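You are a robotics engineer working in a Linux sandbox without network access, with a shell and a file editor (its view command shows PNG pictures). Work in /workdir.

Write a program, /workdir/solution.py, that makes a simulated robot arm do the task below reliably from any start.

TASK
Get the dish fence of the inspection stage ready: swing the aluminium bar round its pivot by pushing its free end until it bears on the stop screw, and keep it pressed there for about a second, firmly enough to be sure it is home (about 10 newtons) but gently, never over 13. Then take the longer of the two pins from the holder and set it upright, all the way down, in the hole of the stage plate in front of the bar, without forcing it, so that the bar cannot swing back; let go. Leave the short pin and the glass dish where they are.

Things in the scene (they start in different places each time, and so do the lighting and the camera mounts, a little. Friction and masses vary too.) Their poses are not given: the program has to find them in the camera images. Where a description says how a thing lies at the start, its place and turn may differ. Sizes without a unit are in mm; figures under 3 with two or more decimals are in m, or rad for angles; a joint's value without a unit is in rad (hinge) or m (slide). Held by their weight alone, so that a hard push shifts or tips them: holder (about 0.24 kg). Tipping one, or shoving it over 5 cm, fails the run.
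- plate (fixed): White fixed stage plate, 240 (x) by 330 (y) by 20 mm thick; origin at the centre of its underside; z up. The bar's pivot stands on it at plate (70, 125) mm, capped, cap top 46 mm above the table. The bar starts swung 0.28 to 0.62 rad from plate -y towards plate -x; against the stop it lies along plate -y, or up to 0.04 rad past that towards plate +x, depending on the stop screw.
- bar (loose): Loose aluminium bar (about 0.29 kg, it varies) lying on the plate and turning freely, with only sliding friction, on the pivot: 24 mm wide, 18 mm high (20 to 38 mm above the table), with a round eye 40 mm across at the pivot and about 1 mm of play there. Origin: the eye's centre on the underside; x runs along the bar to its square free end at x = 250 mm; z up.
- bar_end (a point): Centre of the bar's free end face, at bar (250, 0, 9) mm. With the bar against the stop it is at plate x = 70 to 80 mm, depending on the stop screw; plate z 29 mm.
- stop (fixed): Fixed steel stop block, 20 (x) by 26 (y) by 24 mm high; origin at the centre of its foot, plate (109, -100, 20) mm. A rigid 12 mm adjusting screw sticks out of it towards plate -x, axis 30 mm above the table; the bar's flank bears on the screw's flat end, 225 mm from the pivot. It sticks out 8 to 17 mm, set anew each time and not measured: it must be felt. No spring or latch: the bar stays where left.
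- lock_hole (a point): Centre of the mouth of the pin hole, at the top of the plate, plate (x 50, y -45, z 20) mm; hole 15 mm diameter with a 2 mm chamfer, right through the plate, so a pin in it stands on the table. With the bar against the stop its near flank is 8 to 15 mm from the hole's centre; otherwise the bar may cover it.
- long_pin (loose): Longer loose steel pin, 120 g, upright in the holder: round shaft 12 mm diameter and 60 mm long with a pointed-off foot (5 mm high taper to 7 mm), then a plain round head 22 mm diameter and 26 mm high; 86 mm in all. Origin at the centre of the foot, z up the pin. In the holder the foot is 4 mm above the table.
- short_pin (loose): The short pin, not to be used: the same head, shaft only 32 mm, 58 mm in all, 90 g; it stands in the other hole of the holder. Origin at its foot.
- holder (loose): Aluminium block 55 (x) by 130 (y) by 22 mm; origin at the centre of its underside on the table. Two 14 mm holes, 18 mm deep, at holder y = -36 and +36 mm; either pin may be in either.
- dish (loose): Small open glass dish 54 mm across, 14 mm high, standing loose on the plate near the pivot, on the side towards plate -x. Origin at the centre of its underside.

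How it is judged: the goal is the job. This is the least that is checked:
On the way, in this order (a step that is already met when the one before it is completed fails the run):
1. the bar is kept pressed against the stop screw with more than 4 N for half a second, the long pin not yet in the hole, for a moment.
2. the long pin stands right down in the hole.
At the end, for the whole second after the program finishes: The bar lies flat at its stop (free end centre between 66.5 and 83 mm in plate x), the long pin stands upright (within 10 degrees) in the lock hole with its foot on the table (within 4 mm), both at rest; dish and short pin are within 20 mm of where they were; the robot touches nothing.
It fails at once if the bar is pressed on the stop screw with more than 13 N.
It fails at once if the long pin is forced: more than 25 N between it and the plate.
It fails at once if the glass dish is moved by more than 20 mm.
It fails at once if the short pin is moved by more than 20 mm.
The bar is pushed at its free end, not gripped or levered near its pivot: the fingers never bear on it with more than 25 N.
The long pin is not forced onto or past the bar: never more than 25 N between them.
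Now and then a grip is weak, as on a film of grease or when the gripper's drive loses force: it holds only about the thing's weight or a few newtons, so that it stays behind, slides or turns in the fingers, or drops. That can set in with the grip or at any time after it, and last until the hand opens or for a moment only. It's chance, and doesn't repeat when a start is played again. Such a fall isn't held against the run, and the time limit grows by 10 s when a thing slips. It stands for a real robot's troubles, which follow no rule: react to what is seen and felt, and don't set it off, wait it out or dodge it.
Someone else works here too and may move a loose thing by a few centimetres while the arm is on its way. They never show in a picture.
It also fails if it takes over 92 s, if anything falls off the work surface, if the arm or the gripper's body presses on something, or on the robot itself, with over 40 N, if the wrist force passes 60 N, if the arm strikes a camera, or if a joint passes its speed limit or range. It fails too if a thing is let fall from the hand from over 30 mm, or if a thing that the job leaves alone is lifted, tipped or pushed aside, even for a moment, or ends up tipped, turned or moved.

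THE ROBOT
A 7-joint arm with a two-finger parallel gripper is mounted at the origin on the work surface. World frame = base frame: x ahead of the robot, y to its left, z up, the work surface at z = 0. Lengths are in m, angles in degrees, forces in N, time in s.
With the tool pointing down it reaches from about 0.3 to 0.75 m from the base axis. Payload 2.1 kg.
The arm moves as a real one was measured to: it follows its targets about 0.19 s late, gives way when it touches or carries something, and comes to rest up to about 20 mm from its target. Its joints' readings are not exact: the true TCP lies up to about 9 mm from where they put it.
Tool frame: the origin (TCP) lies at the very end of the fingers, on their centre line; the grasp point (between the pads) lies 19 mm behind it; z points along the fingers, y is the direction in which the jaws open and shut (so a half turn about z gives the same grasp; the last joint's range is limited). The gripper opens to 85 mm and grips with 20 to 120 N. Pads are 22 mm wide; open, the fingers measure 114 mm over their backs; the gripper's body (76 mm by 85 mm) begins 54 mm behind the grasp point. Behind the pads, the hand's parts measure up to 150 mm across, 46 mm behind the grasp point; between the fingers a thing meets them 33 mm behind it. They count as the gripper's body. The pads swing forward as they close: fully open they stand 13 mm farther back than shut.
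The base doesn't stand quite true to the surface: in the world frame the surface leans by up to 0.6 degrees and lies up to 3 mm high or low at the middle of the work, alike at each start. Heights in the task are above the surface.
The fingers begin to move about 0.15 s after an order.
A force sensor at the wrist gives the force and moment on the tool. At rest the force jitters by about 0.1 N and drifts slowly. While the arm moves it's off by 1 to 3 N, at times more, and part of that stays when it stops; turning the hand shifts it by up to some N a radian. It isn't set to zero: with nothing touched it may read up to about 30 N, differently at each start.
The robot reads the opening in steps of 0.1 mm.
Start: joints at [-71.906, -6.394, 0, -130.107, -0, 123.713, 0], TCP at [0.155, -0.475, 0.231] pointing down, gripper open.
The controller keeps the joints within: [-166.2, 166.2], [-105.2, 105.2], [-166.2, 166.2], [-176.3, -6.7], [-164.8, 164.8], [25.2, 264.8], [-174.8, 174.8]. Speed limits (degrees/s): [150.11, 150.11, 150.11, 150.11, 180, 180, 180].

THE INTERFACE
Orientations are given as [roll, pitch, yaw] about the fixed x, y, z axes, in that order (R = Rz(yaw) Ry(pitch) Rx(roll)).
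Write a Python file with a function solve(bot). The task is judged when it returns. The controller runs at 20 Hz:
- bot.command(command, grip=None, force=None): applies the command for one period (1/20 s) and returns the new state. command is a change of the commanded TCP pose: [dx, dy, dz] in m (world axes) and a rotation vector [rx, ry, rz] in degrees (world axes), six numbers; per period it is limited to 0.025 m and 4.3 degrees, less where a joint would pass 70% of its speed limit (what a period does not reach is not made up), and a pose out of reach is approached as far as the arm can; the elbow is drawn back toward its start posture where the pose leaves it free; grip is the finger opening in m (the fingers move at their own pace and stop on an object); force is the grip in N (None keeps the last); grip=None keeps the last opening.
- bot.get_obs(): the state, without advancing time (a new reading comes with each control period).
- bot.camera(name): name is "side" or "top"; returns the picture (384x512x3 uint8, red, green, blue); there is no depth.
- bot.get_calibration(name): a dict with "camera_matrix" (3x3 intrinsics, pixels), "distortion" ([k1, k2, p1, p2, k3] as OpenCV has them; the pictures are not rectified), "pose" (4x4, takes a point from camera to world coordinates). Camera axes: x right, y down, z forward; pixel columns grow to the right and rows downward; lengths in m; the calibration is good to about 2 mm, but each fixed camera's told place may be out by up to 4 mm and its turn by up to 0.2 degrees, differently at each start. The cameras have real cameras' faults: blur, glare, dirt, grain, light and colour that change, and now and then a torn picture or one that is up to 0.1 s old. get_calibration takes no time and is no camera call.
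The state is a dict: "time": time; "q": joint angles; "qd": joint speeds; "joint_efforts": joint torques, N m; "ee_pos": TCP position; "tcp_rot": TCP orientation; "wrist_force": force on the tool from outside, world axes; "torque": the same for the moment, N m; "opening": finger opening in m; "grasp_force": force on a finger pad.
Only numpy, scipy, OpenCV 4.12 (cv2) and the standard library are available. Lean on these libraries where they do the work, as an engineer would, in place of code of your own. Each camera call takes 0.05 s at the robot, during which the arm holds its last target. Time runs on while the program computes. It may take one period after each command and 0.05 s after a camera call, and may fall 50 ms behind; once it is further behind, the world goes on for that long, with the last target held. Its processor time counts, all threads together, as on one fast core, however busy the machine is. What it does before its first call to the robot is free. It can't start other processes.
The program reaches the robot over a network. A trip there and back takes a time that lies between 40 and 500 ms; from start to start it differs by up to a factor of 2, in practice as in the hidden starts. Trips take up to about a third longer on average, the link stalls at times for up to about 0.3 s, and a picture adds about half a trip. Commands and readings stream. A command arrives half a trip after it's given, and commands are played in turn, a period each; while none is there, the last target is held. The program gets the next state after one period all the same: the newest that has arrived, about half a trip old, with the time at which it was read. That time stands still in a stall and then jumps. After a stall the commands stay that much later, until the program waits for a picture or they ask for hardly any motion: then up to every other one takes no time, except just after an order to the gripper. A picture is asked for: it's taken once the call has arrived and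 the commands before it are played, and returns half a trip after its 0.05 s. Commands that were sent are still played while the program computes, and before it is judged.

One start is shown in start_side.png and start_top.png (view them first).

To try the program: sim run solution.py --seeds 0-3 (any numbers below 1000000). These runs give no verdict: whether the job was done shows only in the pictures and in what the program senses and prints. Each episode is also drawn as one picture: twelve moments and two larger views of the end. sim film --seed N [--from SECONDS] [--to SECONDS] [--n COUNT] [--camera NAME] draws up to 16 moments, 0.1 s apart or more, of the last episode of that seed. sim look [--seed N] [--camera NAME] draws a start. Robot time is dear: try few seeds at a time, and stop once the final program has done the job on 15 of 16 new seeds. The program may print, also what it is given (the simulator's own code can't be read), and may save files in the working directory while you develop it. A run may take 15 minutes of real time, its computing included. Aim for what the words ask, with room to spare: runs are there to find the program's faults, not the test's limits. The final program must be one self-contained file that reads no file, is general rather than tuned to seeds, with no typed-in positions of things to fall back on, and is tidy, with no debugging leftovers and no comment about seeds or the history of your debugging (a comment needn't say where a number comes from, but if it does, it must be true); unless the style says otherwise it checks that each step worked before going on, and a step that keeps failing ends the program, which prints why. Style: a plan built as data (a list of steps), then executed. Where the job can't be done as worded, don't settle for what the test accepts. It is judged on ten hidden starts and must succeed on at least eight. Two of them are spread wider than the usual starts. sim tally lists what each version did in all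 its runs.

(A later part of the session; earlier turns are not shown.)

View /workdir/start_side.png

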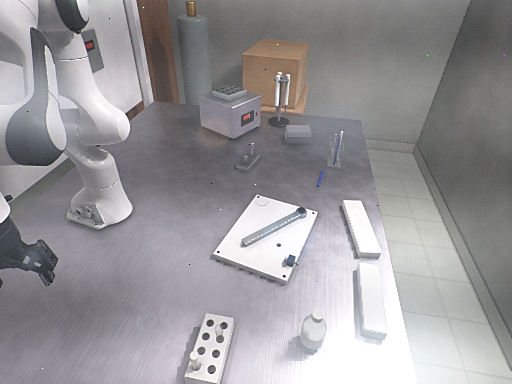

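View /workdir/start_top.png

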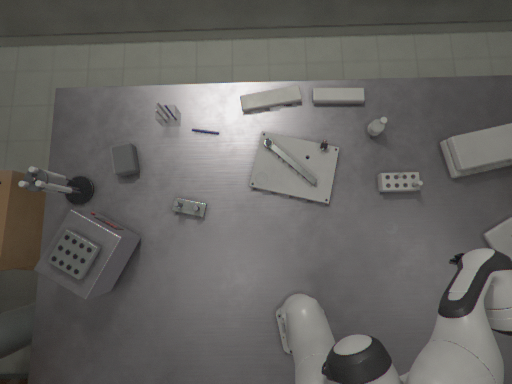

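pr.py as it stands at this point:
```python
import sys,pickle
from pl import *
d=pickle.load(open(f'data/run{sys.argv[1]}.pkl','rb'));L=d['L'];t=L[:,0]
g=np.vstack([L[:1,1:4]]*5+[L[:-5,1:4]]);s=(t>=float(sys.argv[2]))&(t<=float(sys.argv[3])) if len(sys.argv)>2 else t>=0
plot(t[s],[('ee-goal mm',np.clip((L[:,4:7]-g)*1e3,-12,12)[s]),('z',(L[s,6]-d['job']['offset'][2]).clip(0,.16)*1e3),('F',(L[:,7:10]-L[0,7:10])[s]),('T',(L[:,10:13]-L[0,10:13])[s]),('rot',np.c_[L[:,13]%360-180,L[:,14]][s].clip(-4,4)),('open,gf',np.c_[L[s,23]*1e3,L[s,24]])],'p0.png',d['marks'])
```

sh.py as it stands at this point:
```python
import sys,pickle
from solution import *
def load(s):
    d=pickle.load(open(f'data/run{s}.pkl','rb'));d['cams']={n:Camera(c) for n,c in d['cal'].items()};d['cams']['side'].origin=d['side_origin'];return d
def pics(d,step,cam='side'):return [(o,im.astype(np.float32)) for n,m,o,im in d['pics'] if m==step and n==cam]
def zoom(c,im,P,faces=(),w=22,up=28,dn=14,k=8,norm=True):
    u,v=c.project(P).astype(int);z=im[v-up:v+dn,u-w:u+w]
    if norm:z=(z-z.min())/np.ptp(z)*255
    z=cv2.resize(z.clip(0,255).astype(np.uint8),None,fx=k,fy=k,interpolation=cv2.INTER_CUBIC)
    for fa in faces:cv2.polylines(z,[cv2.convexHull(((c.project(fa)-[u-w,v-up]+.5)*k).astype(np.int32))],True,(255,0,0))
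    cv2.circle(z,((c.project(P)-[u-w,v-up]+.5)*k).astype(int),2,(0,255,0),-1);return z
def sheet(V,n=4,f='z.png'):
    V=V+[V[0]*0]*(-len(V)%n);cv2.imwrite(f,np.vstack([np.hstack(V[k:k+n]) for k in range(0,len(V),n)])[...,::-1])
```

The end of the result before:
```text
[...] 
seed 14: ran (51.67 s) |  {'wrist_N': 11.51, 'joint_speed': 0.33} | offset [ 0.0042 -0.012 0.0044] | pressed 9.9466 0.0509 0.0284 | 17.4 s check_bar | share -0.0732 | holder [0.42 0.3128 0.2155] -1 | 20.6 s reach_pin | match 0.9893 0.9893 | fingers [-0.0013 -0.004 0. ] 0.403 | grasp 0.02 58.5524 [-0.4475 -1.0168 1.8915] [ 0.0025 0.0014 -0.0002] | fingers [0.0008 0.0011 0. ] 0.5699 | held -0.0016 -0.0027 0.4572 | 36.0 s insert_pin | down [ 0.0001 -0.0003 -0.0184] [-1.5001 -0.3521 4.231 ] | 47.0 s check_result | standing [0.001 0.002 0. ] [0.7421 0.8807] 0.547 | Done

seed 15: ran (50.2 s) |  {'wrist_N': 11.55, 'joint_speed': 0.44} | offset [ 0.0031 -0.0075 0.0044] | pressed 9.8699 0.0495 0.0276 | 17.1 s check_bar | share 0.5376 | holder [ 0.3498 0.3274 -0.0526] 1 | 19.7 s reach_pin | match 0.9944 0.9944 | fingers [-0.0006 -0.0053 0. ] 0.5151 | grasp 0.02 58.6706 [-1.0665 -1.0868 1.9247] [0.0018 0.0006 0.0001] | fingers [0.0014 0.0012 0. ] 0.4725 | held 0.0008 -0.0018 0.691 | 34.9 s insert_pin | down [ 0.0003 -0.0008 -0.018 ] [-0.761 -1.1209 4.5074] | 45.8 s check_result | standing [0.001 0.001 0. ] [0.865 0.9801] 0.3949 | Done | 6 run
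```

```bash
cd /workdir; python3 pr.py 5 28 62; python3 -c "
from sh import *
d=load(5);V=[];h=place(d['job']['plate'],HOLE)
for st in ('check_result','check_bar'):
  for n in ('top','side'):
    V.append(zoom(d['cams'][n],pics(d,st,n)[-1][1],h,pin_faces(h*[1,1,0])[2:],w=20,up=26,dn=10,k=10))
c=d['cams']['side']
for o,im in pics(d,'reach_pin')[3:4]+pics(d,'measure_pin')[:1]:V.append(zoom(c,im,o['ee_pos']-d['job']['offset'],w=20,up=14,dn=22,k=10))
sheet(V,4)
L=d['L'];i=np.where((L[:,0]>57)&(L[:,23]<.01))[0][0];print(L[i,4:7]-d['job']['offset']-h,L[i,13:16])"
```

View /workdir/z.png

View /workdir/p0.png

```text
[ 0.00578437 -0.01673064  0.04429742] [ 1.79332862e+02 -3.52989807e-02  8.99905425e+01]
```

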